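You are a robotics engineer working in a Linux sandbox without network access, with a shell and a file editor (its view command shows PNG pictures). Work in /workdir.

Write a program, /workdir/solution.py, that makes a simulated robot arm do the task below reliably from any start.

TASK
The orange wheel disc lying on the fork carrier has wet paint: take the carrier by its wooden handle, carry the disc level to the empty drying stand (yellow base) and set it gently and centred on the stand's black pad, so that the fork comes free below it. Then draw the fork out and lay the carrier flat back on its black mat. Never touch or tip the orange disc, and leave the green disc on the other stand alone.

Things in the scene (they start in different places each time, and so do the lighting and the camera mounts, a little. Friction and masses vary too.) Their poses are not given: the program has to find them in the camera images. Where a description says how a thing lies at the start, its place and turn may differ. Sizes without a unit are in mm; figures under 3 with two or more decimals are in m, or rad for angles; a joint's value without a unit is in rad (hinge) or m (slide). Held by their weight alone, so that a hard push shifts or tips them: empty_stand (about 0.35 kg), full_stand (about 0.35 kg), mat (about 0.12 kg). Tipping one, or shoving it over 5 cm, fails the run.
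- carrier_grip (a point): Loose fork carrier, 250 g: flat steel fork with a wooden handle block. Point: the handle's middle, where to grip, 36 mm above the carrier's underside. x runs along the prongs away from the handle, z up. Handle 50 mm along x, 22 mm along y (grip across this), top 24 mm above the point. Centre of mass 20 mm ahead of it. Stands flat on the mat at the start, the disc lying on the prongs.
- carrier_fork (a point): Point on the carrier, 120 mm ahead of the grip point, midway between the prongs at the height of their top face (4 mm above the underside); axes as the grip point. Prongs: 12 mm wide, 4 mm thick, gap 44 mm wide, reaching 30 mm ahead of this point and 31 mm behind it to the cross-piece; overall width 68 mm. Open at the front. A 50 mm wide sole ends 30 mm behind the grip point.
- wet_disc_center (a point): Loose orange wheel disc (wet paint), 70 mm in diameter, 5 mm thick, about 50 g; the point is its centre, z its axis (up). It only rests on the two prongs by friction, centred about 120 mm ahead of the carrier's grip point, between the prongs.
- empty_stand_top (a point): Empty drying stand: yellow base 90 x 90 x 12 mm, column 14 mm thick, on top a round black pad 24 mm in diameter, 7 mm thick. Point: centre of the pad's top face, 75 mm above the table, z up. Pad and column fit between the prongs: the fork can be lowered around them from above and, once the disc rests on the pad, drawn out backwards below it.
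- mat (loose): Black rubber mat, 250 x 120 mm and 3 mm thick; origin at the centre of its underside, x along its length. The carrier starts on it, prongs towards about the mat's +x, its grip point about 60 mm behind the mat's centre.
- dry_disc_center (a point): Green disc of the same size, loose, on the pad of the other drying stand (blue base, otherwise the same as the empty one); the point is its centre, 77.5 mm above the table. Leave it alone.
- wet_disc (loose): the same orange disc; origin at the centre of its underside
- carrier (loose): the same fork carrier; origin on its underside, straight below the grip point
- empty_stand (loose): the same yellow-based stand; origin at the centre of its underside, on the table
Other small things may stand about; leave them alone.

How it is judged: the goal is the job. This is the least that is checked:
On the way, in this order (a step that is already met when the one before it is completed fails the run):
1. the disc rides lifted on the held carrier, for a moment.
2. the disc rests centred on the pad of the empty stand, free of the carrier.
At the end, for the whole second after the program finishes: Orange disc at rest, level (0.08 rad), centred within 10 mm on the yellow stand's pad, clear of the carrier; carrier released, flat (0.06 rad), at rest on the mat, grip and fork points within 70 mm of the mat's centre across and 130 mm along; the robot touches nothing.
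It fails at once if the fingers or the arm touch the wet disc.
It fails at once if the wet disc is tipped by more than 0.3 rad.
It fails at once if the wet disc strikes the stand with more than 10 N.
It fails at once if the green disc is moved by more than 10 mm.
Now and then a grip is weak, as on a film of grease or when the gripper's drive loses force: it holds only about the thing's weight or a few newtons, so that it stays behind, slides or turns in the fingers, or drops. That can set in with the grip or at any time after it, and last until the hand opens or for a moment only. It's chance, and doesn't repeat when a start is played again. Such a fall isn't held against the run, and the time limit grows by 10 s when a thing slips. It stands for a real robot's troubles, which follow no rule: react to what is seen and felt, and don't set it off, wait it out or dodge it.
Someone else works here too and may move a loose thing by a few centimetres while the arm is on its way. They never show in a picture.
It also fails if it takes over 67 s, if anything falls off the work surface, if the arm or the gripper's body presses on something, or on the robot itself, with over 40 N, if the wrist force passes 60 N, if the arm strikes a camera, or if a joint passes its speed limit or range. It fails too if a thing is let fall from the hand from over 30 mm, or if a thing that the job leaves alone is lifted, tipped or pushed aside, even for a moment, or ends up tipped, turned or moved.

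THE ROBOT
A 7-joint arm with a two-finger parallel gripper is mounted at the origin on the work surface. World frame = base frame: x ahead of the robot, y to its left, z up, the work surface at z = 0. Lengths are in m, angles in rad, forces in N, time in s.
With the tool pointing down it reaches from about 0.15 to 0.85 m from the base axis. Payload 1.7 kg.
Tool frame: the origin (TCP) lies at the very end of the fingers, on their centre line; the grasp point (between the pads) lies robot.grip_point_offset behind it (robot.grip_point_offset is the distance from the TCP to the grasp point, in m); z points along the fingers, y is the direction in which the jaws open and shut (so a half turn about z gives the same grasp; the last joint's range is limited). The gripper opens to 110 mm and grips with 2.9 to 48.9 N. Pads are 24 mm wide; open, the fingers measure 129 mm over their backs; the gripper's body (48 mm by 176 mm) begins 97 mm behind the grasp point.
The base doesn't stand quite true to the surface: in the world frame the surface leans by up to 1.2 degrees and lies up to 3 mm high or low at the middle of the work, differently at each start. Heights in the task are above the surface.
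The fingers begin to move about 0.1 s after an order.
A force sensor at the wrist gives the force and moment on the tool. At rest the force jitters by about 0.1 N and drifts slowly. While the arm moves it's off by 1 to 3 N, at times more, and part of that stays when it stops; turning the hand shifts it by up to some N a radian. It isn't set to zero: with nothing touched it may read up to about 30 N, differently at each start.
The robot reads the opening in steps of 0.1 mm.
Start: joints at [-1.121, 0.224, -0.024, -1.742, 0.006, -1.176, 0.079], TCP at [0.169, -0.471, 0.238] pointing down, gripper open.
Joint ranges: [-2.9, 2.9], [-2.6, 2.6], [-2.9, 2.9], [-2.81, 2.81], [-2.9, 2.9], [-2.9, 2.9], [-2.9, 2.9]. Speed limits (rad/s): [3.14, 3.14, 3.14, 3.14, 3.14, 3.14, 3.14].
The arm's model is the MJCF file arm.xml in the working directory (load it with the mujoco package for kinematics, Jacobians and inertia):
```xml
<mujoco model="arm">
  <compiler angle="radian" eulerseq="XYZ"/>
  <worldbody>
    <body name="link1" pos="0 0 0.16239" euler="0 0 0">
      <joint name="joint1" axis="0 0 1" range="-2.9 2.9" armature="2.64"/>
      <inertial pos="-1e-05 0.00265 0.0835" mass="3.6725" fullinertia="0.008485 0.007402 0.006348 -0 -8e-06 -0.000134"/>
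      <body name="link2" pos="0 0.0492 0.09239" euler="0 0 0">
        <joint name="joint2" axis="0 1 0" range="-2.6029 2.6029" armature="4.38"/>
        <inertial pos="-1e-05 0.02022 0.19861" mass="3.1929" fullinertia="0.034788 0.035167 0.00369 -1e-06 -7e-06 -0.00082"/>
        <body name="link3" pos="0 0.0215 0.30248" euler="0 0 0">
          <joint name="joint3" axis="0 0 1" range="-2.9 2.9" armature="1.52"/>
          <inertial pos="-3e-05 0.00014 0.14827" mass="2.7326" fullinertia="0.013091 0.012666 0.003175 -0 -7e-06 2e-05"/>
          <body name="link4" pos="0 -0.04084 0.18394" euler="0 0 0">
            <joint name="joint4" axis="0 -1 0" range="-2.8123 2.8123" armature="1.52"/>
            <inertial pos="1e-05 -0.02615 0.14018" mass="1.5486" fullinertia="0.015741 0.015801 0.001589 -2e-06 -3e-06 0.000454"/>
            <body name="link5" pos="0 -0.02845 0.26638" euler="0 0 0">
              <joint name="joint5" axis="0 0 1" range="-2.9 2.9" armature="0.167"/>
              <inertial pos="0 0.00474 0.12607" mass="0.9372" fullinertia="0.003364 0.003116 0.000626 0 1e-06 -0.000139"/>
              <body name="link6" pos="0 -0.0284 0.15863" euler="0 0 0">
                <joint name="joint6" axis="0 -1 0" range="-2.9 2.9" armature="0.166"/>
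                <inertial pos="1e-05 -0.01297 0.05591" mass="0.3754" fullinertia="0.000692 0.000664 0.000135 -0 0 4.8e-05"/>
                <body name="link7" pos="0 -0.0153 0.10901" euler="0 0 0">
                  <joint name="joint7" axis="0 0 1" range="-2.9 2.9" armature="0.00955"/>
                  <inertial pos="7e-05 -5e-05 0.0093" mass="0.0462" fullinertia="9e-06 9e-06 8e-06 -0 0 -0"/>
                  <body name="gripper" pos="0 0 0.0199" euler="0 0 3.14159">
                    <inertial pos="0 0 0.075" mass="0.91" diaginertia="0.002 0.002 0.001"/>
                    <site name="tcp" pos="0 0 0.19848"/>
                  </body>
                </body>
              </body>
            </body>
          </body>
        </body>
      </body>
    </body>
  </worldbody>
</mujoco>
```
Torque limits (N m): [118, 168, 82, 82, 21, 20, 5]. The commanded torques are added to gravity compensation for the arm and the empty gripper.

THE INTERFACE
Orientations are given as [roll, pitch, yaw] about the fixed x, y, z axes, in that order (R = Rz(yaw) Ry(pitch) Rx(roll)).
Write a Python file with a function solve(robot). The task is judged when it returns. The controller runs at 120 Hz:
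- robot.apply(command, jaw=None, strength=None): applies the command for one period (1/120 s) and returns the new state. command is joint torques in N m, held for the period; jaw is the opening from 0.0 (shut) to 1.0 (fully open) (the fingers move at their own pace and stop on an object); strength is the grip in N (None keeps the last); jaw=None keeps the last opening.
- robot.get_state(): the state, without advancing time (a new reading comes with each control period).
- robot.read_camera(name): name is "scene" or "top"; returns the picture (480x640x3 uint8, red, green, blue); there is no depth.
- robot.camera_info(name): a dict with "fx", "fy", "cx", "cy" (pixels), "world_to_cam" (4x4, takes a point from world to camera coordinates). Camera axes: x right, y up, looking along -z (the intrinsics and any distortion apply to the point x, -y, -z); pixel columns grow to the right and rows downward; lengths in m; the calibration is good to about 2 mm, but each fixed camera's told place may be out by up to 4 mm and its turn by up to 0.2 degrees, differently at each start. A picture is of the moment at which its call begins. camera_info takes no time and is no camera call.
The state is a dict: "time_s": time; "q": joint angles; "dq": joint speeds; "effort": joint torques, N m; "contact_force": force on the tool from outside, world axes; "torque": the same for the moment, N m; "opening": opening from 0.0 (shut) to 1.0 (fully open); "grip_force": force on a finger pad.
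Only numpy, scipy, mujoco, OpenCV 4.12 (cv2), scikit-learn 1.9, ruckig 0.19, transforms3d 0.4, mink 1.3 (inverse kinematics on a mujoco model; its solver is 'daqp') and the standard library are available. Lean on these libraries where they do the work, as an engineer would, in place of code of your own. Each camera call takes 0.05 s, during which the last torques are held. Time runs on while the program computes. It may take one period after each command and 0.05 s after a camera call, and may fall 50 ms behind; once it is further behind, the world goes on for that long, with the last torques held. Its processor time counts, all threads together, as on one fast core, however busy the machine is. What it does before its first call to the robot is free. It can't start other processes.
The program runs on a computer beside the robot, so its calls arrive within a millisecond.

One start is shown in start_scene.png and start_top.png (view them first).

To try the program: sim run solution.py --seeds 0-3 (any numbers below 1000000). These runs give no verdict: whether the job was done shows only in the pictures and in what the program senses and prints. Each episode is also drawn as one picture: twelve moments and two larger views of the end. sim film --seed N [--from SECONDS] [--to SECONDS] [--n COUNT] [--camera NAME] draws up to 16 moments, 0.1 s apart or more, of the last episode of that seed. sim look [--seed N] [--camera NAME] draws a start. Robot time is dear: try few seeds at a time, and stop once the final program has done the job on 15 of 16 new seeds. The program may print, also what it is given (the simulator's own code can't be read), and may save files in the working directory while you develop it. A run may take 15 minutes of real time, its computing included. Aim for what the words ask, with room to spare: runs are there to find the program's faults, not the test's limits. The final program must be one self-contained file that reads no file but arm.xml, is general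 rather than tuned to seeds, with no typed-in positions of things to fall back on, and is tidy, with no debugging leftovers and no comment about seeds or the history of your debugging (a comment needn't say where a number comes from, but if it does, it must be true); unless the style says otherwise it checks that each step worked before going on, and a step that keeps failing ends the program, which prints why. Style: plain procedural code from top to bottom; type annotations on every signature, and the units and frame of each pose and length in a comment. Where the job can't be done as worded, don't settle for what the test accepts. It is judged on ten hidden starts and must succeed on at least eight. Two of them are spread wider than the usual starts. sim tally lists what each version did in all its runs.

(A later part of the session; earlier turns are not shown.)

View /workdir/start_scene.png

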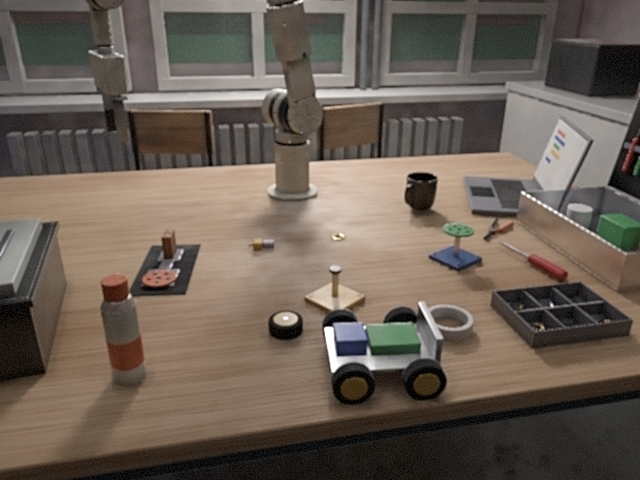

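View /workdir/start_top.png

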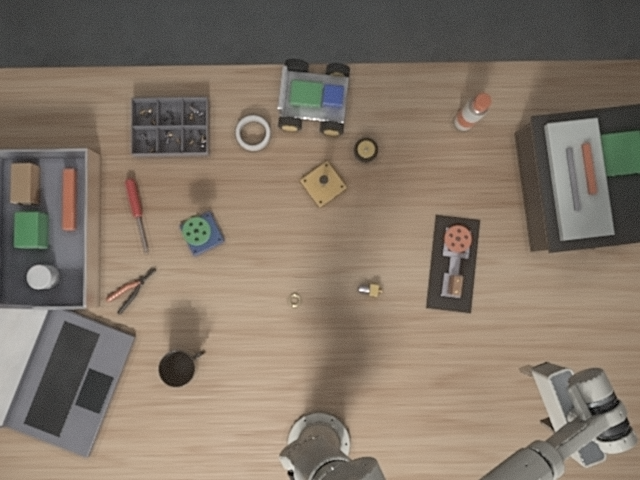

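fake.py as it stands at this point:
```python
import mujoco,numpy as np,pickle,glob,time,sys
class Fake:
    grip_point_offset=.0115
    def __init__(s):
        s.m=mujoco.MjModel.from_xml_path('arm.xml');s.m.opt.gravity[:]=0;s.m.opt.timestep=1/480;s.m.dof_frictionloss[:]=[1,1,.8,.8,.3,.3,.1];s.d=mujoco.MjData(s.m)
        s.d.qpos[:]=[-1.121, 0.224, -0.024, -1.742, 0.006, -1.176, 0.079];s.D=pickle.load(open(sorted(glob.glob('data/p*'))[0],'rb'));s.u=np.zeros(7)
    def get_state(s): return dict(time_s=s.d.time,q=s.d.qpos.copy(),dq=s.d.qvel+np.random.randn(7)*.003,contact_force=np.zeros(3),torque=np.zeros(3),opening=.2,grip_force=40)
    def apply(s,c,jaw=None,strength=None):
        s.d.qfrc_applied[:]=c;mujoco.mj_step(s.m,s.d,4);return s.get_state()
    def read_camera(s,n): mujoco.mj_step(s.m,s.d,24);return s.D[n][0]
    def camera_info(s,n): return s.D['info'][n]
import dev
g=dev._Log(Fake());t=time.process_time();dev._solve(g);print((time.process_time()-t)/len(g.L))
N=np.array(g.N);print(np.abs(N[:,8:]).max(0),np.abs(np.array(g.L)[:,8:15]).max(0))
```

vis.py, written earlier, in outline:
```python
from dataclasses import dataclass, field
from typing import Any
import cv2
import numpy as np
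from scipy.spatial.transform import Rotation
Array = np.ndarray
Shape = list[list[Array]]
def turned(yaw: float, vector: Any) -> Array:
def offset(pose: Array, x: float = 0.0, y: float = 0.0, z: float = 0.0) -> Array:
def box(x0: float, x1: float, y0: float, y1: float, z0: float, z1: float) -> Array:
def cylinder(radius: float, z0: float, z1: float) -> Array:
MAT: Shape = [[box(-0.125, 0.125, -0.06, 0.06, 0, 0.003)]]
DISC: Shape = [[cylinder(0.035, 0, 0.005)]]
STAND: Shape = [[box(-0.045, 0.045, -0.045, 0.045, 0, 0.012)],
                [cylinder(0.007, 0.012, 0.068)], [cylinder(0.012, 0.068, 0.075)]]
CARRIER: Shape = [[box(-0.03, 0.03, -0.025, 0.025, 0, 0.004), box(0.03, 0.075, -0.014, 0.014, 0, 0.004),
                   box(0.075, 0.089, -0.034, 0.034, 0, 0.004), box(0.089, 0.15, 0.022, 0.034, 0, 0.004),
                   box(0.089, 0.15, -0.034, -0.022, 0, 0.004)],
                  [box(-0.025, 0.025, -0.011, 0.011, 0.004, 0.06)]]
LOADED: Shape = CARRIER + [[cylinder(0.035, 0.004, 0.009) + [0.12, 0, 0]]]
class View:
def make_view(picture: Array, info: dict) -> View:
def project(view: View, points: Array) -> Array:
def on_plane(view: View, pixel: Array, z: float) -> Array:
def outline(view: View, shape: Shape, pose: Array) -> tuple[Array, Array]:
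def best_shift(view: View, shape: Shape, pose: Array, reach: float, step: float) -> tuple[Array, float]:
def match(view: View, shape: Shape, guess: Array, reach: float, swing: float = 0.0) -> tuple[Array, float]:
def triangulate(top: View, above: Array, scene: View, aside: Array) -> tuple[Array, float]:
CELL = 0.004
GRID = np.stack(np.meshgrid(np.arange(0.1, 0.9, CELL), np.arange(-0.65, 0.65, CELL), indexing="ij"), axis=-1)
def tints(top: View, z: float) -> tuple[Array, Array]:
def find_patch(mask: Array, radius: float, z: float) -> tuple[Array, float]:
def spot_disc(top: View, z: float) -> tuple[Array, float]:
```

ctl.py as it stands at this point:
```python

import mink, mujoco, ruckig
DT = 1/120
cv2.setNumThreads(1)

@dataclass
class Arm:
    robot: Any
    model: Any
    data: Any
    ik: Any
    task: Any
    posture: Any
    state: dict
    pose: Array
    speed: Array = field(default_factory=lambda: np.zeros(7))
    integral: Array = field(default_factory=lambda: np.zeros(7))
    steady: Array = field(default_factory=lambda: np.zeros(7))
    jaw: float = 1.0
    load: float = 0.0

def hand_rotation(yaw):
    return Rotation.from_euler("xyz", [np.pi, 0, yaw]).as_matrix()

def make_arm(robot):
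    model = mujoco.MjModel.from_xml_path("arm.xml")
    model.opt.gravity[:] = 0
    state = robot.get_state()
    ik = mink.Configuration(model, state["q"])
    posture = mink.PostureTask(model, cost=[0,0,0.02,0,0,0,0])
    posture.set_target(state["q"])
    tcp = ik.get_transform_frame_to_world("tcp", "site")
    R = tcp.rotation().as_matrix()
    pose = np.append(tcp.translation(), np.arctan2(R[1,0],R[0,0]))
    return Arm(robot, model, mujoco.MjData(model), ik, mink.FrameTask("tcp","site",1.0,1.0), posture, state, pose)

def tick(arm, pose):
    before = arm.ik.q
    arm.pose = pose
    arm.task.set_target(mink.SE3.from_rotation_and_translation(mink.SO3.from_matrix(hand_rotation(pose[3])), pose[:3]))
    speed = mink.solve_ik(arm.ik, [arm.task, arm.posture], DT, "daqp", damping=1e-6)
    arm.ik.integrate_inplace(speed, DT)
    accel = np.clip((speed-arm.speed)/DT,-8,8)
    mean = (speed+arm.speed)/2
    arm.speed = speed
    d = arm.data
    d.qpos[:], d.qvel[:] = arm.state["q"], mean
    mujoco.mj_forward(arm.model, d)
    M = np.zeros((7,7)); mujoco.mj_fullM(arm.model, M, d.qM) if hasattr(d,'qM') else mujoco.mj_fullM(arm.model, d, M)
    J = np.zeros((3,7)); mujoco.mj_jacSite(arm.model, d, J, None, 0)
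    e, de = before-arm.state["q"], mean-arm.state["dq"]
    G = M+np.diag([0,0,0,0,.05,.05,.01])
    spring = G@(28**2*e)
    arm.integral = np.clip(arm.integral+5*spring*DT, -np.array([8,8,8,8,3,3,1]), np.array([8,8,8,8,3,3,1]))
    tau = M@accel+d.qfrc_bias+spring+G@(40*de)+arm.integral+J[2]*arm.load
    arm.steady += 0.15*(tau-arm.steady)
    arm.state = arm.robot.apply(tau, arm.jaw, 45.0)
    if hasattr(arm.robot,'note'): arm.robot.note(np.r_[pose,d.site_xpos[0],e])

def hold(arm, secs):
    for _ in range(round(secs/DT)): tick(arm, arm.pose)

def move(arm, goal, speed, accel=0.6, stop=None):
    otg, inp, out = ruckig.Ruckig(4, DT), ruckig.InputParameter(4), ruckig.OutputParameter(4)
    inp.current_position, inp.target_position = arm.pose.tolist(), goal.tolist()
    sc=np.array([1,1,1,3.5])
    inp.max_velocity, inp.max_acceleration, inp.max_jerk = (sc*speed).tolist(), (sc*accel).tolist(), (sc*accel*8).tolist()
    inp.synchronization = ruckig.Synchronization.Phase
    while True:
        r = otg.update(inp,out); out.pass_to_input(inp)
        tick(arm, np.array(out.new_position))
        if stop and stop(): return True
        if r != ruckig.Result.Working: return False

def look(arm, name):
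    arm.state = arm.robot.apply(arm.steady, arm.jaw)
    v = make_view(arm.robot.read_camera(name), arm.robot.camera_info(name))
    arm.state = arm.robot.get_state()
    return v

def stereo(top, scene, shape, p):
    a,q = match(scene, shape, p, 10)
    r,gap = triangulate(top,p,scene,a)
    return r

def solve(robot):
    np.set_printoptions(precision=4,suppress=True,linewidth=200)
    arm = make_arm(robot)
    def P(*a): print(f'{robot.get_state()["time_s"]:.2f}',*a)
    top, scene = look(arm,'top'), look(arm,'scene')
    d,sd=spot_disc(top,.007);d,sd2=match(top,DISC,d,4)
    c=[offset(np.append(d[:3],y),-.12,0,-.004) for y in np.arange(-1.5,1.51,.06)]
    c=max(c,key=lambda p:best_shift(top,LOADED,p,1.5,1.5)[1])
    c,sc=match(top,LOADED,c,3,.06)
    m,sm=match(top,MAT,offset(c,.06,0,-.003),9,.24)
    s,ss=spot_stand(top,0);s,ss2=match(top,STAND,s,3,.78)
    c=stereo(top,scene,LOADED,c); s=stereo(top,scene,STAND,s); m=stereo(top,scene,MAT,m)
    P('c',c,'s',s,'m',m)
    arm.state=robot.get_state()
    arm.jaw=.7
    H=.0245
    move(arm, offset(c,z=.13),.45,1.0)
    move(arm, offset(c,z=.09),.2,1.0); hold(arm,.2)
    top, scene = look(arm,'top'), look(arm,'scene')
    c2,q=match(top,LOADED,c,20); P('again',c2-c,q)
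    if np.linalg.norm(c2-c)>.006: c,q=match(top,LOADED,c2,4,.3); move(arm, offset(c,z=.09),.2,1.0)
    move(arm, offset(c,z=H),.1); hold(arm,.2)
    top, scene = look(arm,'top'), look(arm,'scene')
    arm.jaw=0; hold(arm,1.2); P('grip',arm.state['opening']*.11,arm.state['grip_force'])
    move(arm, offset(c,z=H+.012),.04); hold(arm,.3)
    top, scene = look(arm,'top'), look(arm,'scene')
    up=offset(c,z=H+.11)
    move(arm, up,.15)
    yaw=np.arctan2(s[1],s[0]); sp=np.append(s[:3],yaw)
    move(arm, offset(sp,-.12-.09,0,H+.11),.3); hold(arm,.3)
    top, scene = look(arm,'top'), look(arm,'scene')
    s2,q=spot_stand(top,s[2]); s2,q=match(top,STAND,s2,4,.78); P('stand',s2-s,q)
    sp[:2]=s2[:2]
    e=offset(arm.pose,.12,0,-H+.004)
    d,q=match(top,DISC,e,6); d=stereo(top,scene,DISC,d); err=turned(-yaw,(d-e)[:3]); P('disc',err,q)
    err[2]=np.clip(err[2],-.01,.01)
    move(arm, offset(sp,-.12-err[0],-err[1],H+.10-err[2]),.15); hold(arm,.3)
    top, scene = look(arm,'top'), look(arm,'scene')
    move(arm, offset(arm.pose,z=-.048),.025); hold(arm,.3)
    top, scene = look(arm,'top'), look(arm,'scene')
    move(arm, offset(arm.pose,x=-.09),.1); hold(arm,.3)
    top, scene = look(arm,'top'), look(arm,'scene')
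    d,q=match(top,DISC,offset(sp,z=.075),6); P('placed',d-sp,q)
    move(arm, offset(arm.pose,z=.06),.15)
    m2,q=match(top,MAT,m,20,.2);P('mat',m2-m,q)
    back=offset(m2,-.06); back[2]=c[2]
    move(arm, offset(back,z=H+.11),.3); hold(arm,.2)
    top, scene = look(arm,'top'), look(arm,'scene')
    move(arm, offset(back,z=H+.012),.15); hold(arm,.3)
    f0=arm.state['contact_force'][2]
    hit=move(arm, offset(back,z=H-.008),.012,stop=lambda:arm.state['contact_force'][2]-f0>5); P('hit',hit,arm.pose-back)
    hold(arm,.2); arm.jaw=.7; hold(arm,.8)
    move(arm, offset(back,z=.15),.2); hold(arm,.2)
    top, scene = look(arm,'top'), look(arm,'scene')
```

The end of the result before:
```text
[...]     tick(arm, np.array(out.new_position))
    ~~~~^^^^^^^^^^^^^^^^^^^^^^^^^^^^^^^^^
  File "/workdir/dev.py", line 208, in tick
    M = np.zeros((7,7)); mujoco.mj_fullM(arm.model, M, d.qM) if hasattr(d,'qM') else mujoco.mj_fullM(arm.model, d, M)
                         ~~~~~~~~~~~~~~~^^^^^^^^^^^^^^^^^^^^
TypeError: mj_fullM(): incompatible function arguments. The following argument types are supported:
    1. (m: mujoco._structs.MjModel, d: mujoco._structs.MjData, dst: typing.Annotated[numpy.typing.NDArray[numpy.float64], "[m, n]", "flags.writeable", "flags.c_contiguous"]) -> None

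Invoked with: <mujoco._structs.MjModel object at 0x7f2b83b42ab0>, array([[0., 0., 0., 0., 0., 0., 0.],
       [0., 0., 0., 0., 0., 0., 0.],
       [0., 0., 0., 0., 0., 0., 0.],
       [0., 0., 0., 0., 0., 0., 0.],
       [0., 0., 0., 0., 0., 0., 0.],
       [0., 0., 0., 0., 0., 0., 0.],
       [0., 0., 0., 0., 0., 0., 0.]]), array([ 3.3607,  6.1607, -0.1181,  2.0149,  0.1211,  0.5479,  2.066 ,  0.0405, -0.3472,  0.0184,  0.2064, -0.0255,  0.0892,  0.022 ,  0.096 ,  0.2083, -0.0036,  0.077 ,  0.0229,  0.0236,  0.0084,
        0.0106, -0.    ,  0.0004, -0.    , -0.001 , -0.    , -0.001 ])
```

```bash
cd /workdir; sed -i "s/mujoco.mj_fullM(arm.model, M, d.qM) if hasattr(d,'qM') else //" ctl.py; cat vis.py ctl.py wrap.py > dev.py; python fake.py
```

```text
0.12 c [ 0.4811 -0.3333 -0.0032  0.105 ] s [ 0.4665  0.3319 -0.0038  0.185 ] m [ 0.5425 -0.3216 -0.0075  0.14  ]
2.41 again [ 0.0003 -0.      0.      0.    ] 0.5518665313720703
4.87 grip 0.022000000000000002 40
9.67 stand [-0.0004 -0.0001  0.     -0.005 ] 0.4380466341972351
9.67 disc [0.0031 0.0046 0.0231] 0.12315592169761658
14.88 placed [-0.0148 -0.0204  0.075   0.    ] 0.28677013516426086
15.67 mat [-0.0003  0.      0.      0.    ] 0.5996149778366089
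21.50 hit False [0.     0.     0.0165 0.    ]
0.0006991200236020333
[0.0007 0.0005 0.0001 0.0009 0.0015 0.0027 0.0069] [0.9247 0.4195 0.0122 0.6122 0.0235 0.4571 0.9098]
```

```bash
cd /workdir; time sim run dev.py --seeds 0-2
```

```text
seed 0: ran (24.17 s, 0.22 s of it while the program computed)
  peaks (forces smoothed over 0.04 s; joint_speed as a share of its limit): {'wrist_N': 3.64, 'joint_speed': 0.33}
  printed:
    0.33 c [ 0.4544 -0.3024  0.0115 -0.235 ] s [0.6429 0.2301 0.015  0.325 ] m [ 0.5161 -0.3243  0.0068 -0.29  ]
    2.42 again [0.0007 0.0006 0.     0.    ] 0.3189443349838257
    4.88 grip 0.021811582381729203 44.62071418762207
    9.40 stand [-0.0005  0.0002  0.      0.    ] 0.3766547739505768
    9.40 disc [ 0.002  -0.0037 -0.0012] 0.4010237455368042
    14.78 placed [ 0.0003 -0.0006  0.075   0.    ] 0.36113491654396057
    15.56 mat [0. 0. 0. 0.] 0.5787398815155029
    20.47 hit True [0.     0.     0.0243 0.    ]
    log data/r09686_24457.pkl
seed 1: ran (24.61 s, 0.13 s of it while the program computed)
  peaks (forces smoothed over 0.04 s; joint_speed as a share of its limit): {'wrist_N': 3.63, 'joint_speed': 0.3}
  printed:
    0.25 c [ 0.4811 -0.3333 -0.0032  0.105 ] s [ 0.4665  0.3319 -0.0038  0.185 ] m [ 0.5425 -0.3216 -0.0075  0.14  ]
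    2.54 again [0.     0.0017 0.     0.    ] 0.34862616658210754
    5.01 grip 0.02192822185970636 44.09232795238495
    9.80 stand [-0.0001 -0.0002  0.      0.    ] 0.43881648778915405
    9.80 disc [0.0058 0.0018 0.0051] 0.4764848053455353
    14.99 placed [-0.0006  0.0016  0.075   0.    ] 0.43814021348953247
    15.78 mat [-0.  0.  0.  0.] 0.6012431979179382
    20.90 hit True [0.     0.     0.0244 0.    ]
    log data/r95337_24459.pkl
seed 2: stopped at 19.33 s: the force at the wrist passed 60 N (19.33 s, 0.14 s of it while the program computed)
  peaks (forces smoothed over 0.04 s; joint_speed as a share of its limit): {'wrist_N': 66.6, 'joint_speed': 0.32}; upsets: ['empty_stand was moved 19 mm at 10.2 s']
  printed:
    0.26 c [ 0.4834 -0.2973  0.0012 -0.115 ] s [0.5268 0.3898 0.0071 0.655 ] m [ 0.5472 -0.3006 -0.003  -0.025 ]
    2.41 again [ 0.0014 -0.001   0.      0.    ] 0.30384671688079834
    4.88 grip 0.02192822185970636 7.849003225564957
    9.72 stand [-0.0002  0.0002  0.      0.005 ] 0.3487822413444519
    9.72 disc [-0.0046  0.0225  0.0135] 0.18331658840179443
    15.03 placed [-0.0045 -0.0205  0.075   0.    ] 0.2160211056470871
    15.82 mat [0. 0. 0. 0.] 0.5883476734161377
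seed 0 drawn, picture: /workdir/pics/film_5_0.png
seed 1 drawn, picture: /workdir/pics/film_5_1.png
seed 2 drawn, picture: /workdir/pics/film_5_2.png
3 run

real	0m33.978s
user	0m0.040s
sys	0m0.007s
```

View /workdir/pics/film_5_2.png

View /workdir/pics/film_5_0.png

```bash
cd /workdir; ls -la data; cat > plot.py <<'E'
import pickle,sys,cv2,numpy as np
def plot(series,t,W=1800,H=170):
    out=[]
    for name,Y in series:
        tt=t
        if isinstance(Y,tuple): tt,Y=Y
        Y=Y.reshape(len(Y),-1);k=(tt>=t[0])&(tt<=t[-1]);tt=tt[k];Y=Y[k]
        im=np.full((H,W,3),255,np.uint8);lo,hi=Y.min(),Y.max()+1e-9
        for s in np.arange(np.ceil(t[0]),t[-1],1 if t[-1]-t[0]>4 else .1):
            x=int((s-t[0])/(t[-1]-t[0])*W);cv2.line(im,(x,0),(x,H),(220,)*3);cv2.putText(im,f'{s:.1f}',(x,H-3),0,.35,(0,0,0))
        for j in range(Y.shape[1]):
            p=np.stack([(tt-t[0])/(t[-1]-t[0])*W,H-12-(Y[:,j]-lo)/(hi-lo)*(H-26)],1).astype(np.int32)
            cv2.polylines(im,[p],False,[(0,0,220),(0,150,0),(220,0,0),(0,160,160),(160,0,160),(160,160,0),(0,0,0)][j])
        cv2.putText(im,f'{name} [{lo:.4f},{hi:.4f}]',(5,12),0,.5,(0,0,0));im[-1]=0;out.append(im)
    return np.vstack(out)
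if __name__=='__main__':
    D=pickle.load(open(sys.argv[1],'rb'));L,N=D['L'],D['N']
    F=L[:,15:18]-L[0,15:18];T=L[:,18:21]-L[0,18:21];yaw=np.interp(L[:,0],N[:,0],N[:,4])
    Tl=np.stack([T[:,0]*np.cos(yaw)+T[:,1]*np.sin(yaw),-T[:,0]*np.sin(yaw)+T[:,1]*np.cos(yaw),T[:,2]],1)
    k=(L[:,0]>=float(sys.argv[2]))&(L[:,0]<=float(sys.argv[3])) if len(sys.argv)>2 else L[:,0]>=0
    cv2.imwrite('m1.png',plot([('z',(N[:,0],N[:,[3,7]])),('xy',(N[:,0],N[:,[1,2,4]])),('tcp err',(N[1:,0],N[:-1,1:4]-N[1:,5:8])),('qerr',(N[:,0],N[:,8:15])),('F',F[k]),('T local',Tl[k]),('open',np.clip(L[k,21]*110,15,30)),('grip',L[k,22])],L[k,0]))
E
python plot.py data/r09686_24457.pkl
```

View /workdir/m1.png

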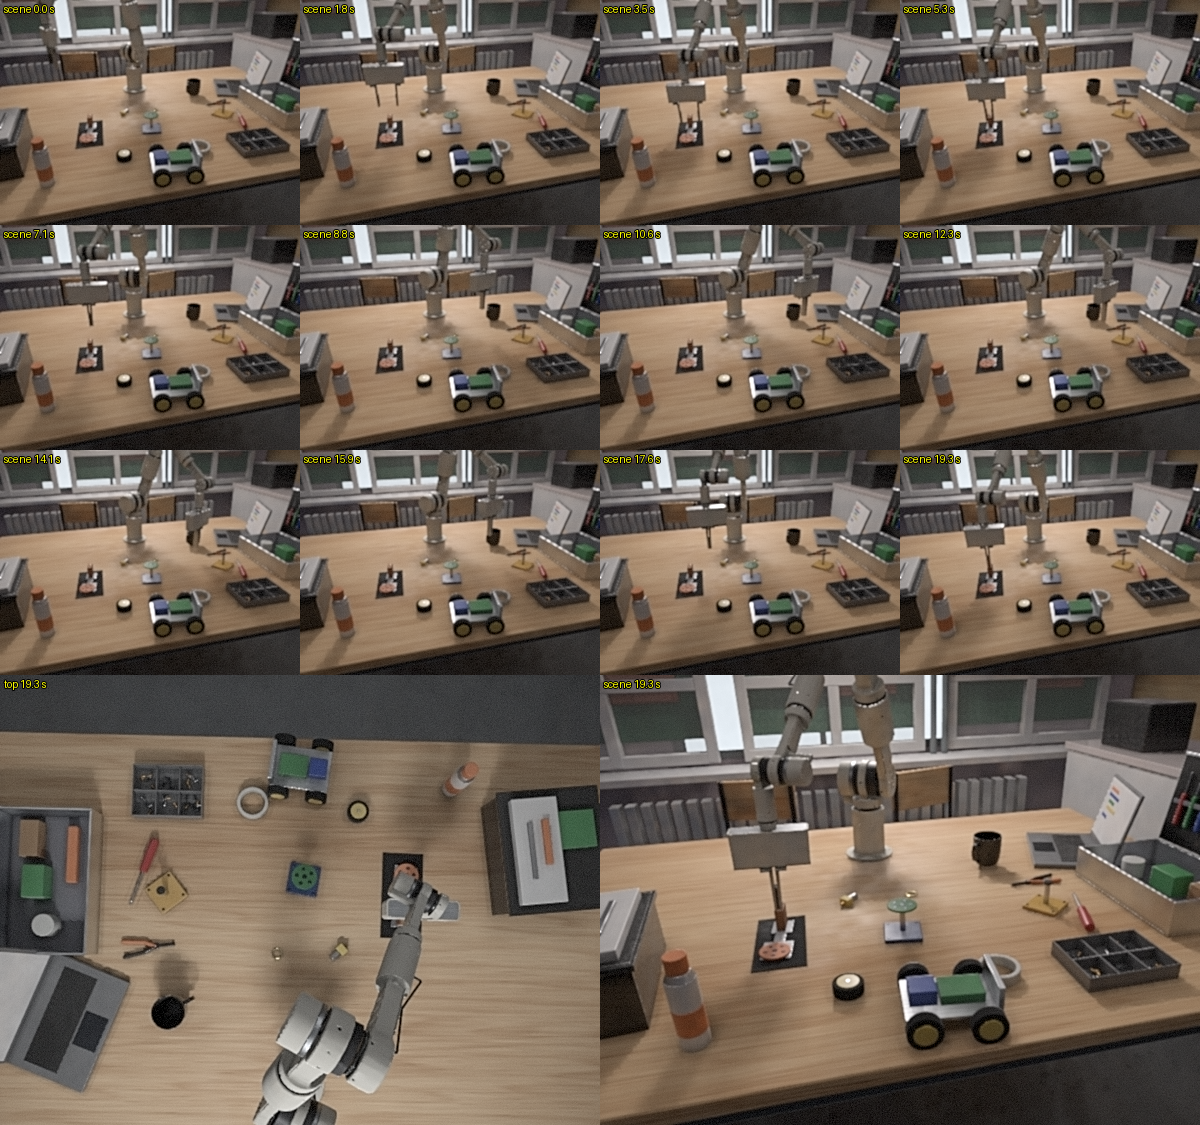

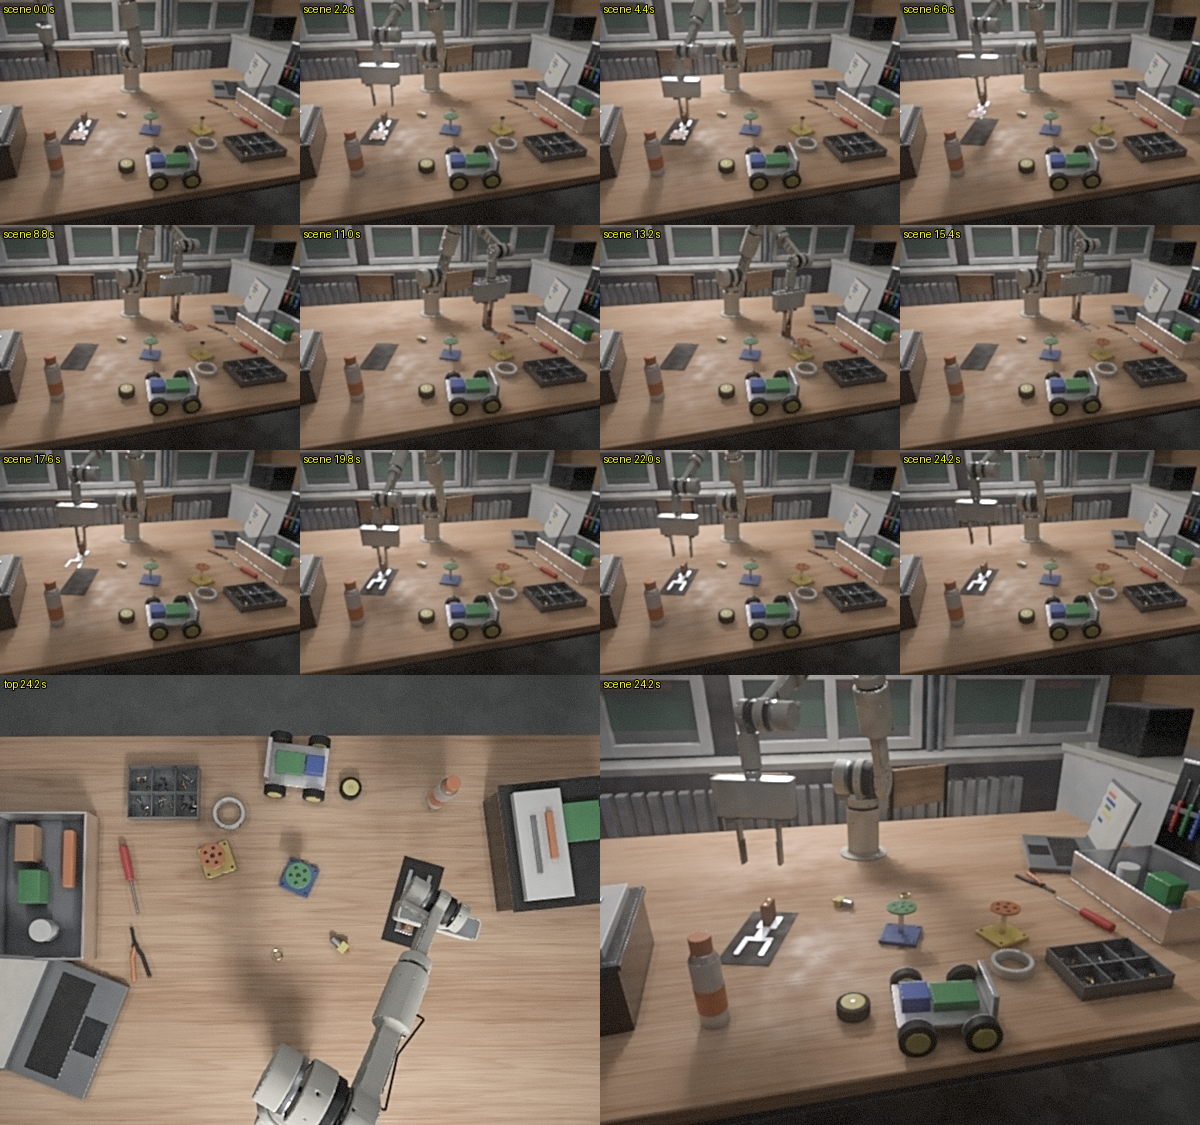

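```text
total 48712
drwxr-xr-x 2 agent agent     4096 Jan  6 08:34 .
drwxr-xr-x 5 agent agent     4096 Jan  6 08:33 ..
-rw-r--r-- 1 agent agent  5531004 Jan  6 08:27 p1799224022214830725.pkl
-rw-r--r-- 1 agent agent  5531004 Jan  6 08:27 p1799224023266798154.pkl
-rw-r--r-- 1 agent agent 19389741 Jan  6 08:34 r09686_24457.pkl
-rw-r--r-- 1 agent agent 19412557 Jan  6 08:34 r95337_24459.pkl
```

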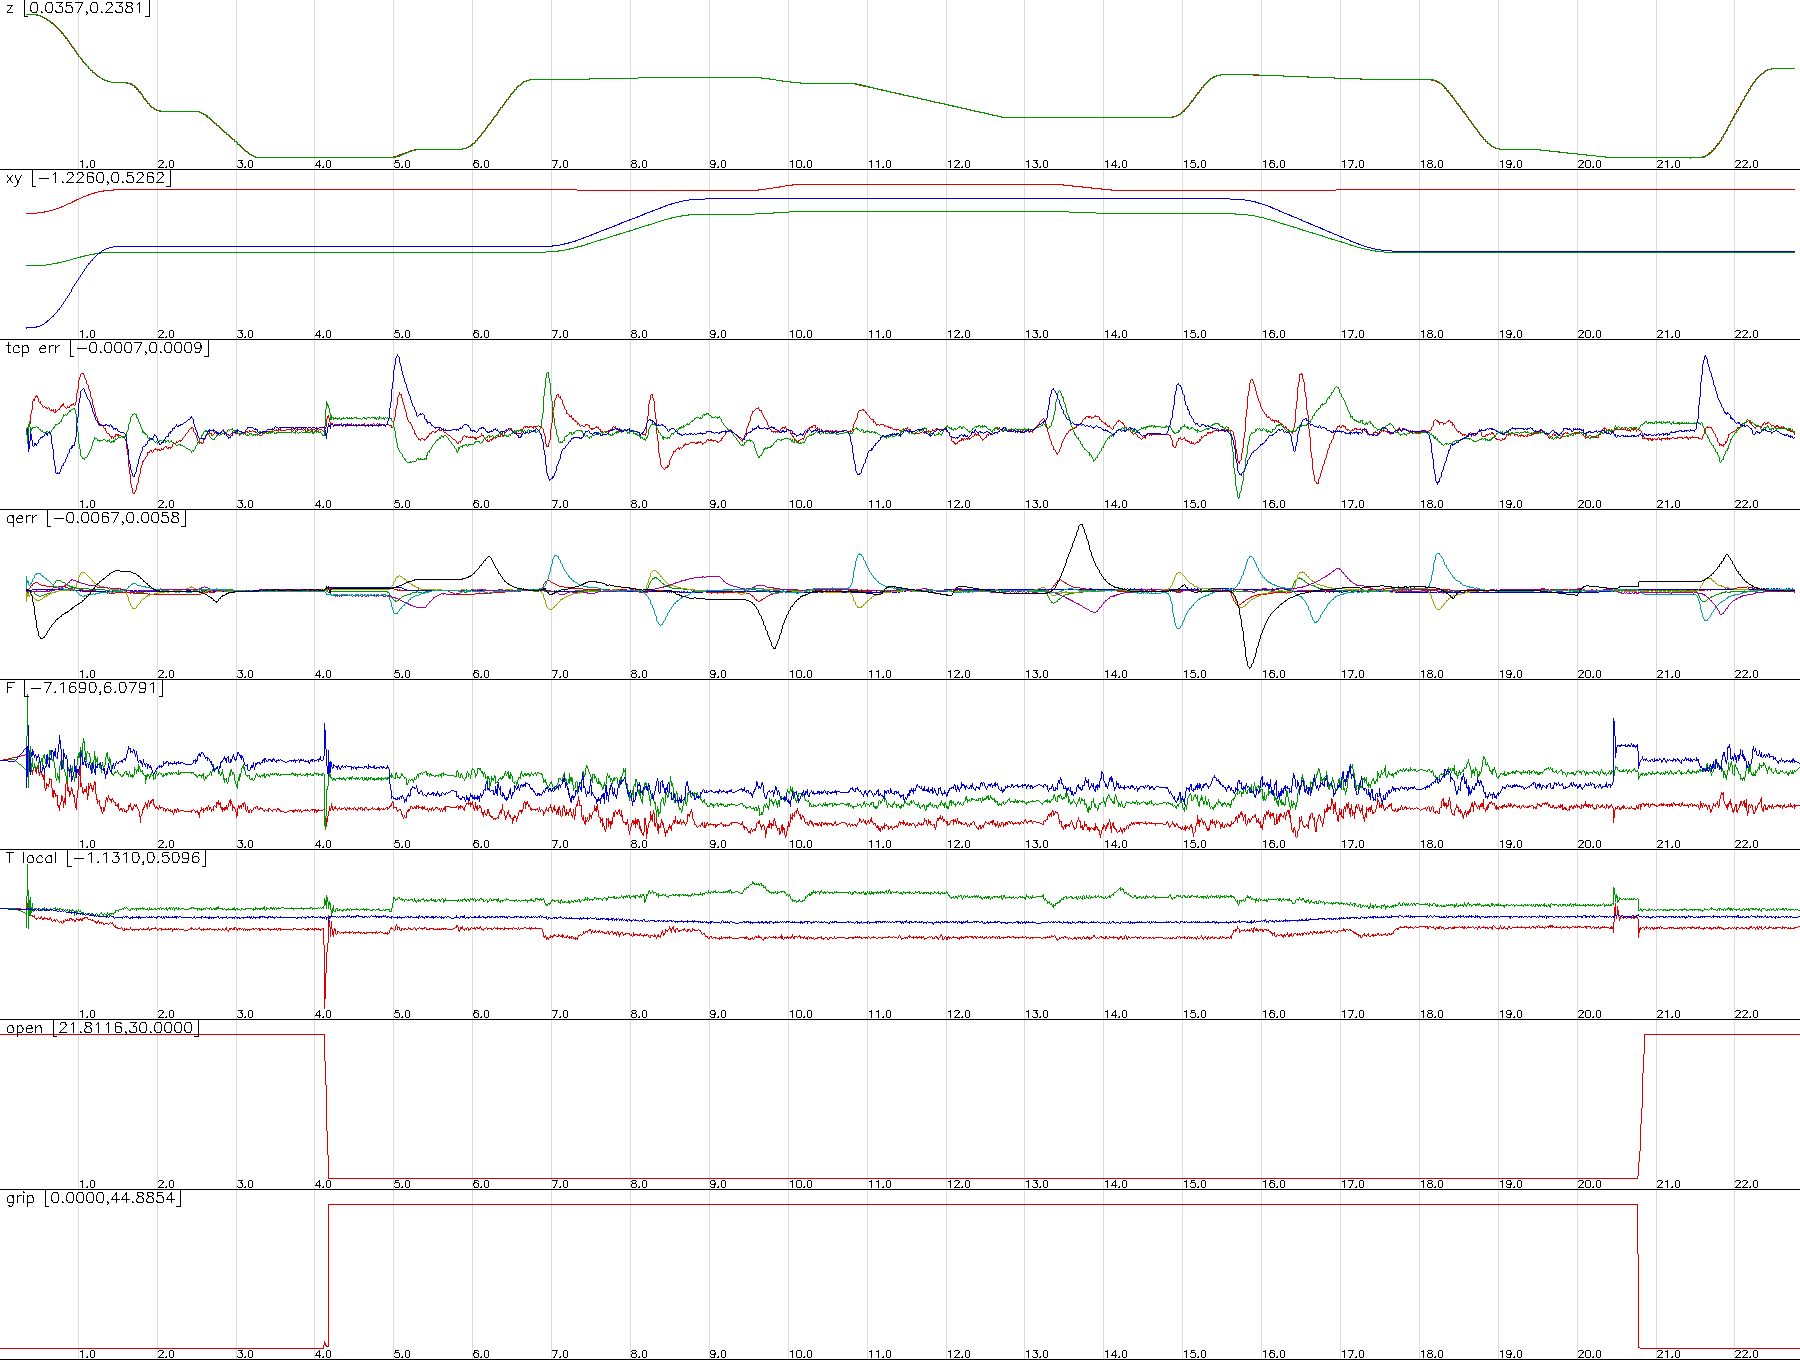

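```bash
cd /workdir; cat > show.py <<'E'
import sys,pickle,mujoco
from vis import *
m=mujoco.MjModel.from_xml_path('arm.xml');d=mujoco.MjData(m)
rows=[]
for f in sys.argv[1:]:
    D=pickle.load(open(f,'rb'))
    for cam in('top','scene'):
        r=[]
        for t,n,im,q in D['I']:
            if n!=cam or t<1: continue
            d.qpos[:]=q;mujoco.mj_forward(m,d);p=d.site_xpos[0]+d.site_xmat[0].reshape(3,3)[:,0]*.1
            u=project(make_view(im,D['info'][n]),p)
            c=cv2.resize(cv2.getRectSubPix(im,(110,140),tuple(map(float,u)))[...,::-1],None,fx=2,fy=2,interpolation=cv2.INTER_CUBIC)
            cv2.putText(c,f'{t:.1f}',(2,14),0,.5,(0,255,255));r.append(c)
        r+=[r[0]*0]*(-len(r)%9)
        rows+=[np.hstack(r[i:i+9]) for i in range(0,len(r),9)]
cv2.imwrite('m1.png',np.vstack(rows))
E
python show.py data/r*.pkl
```

View /workdir/m1.png

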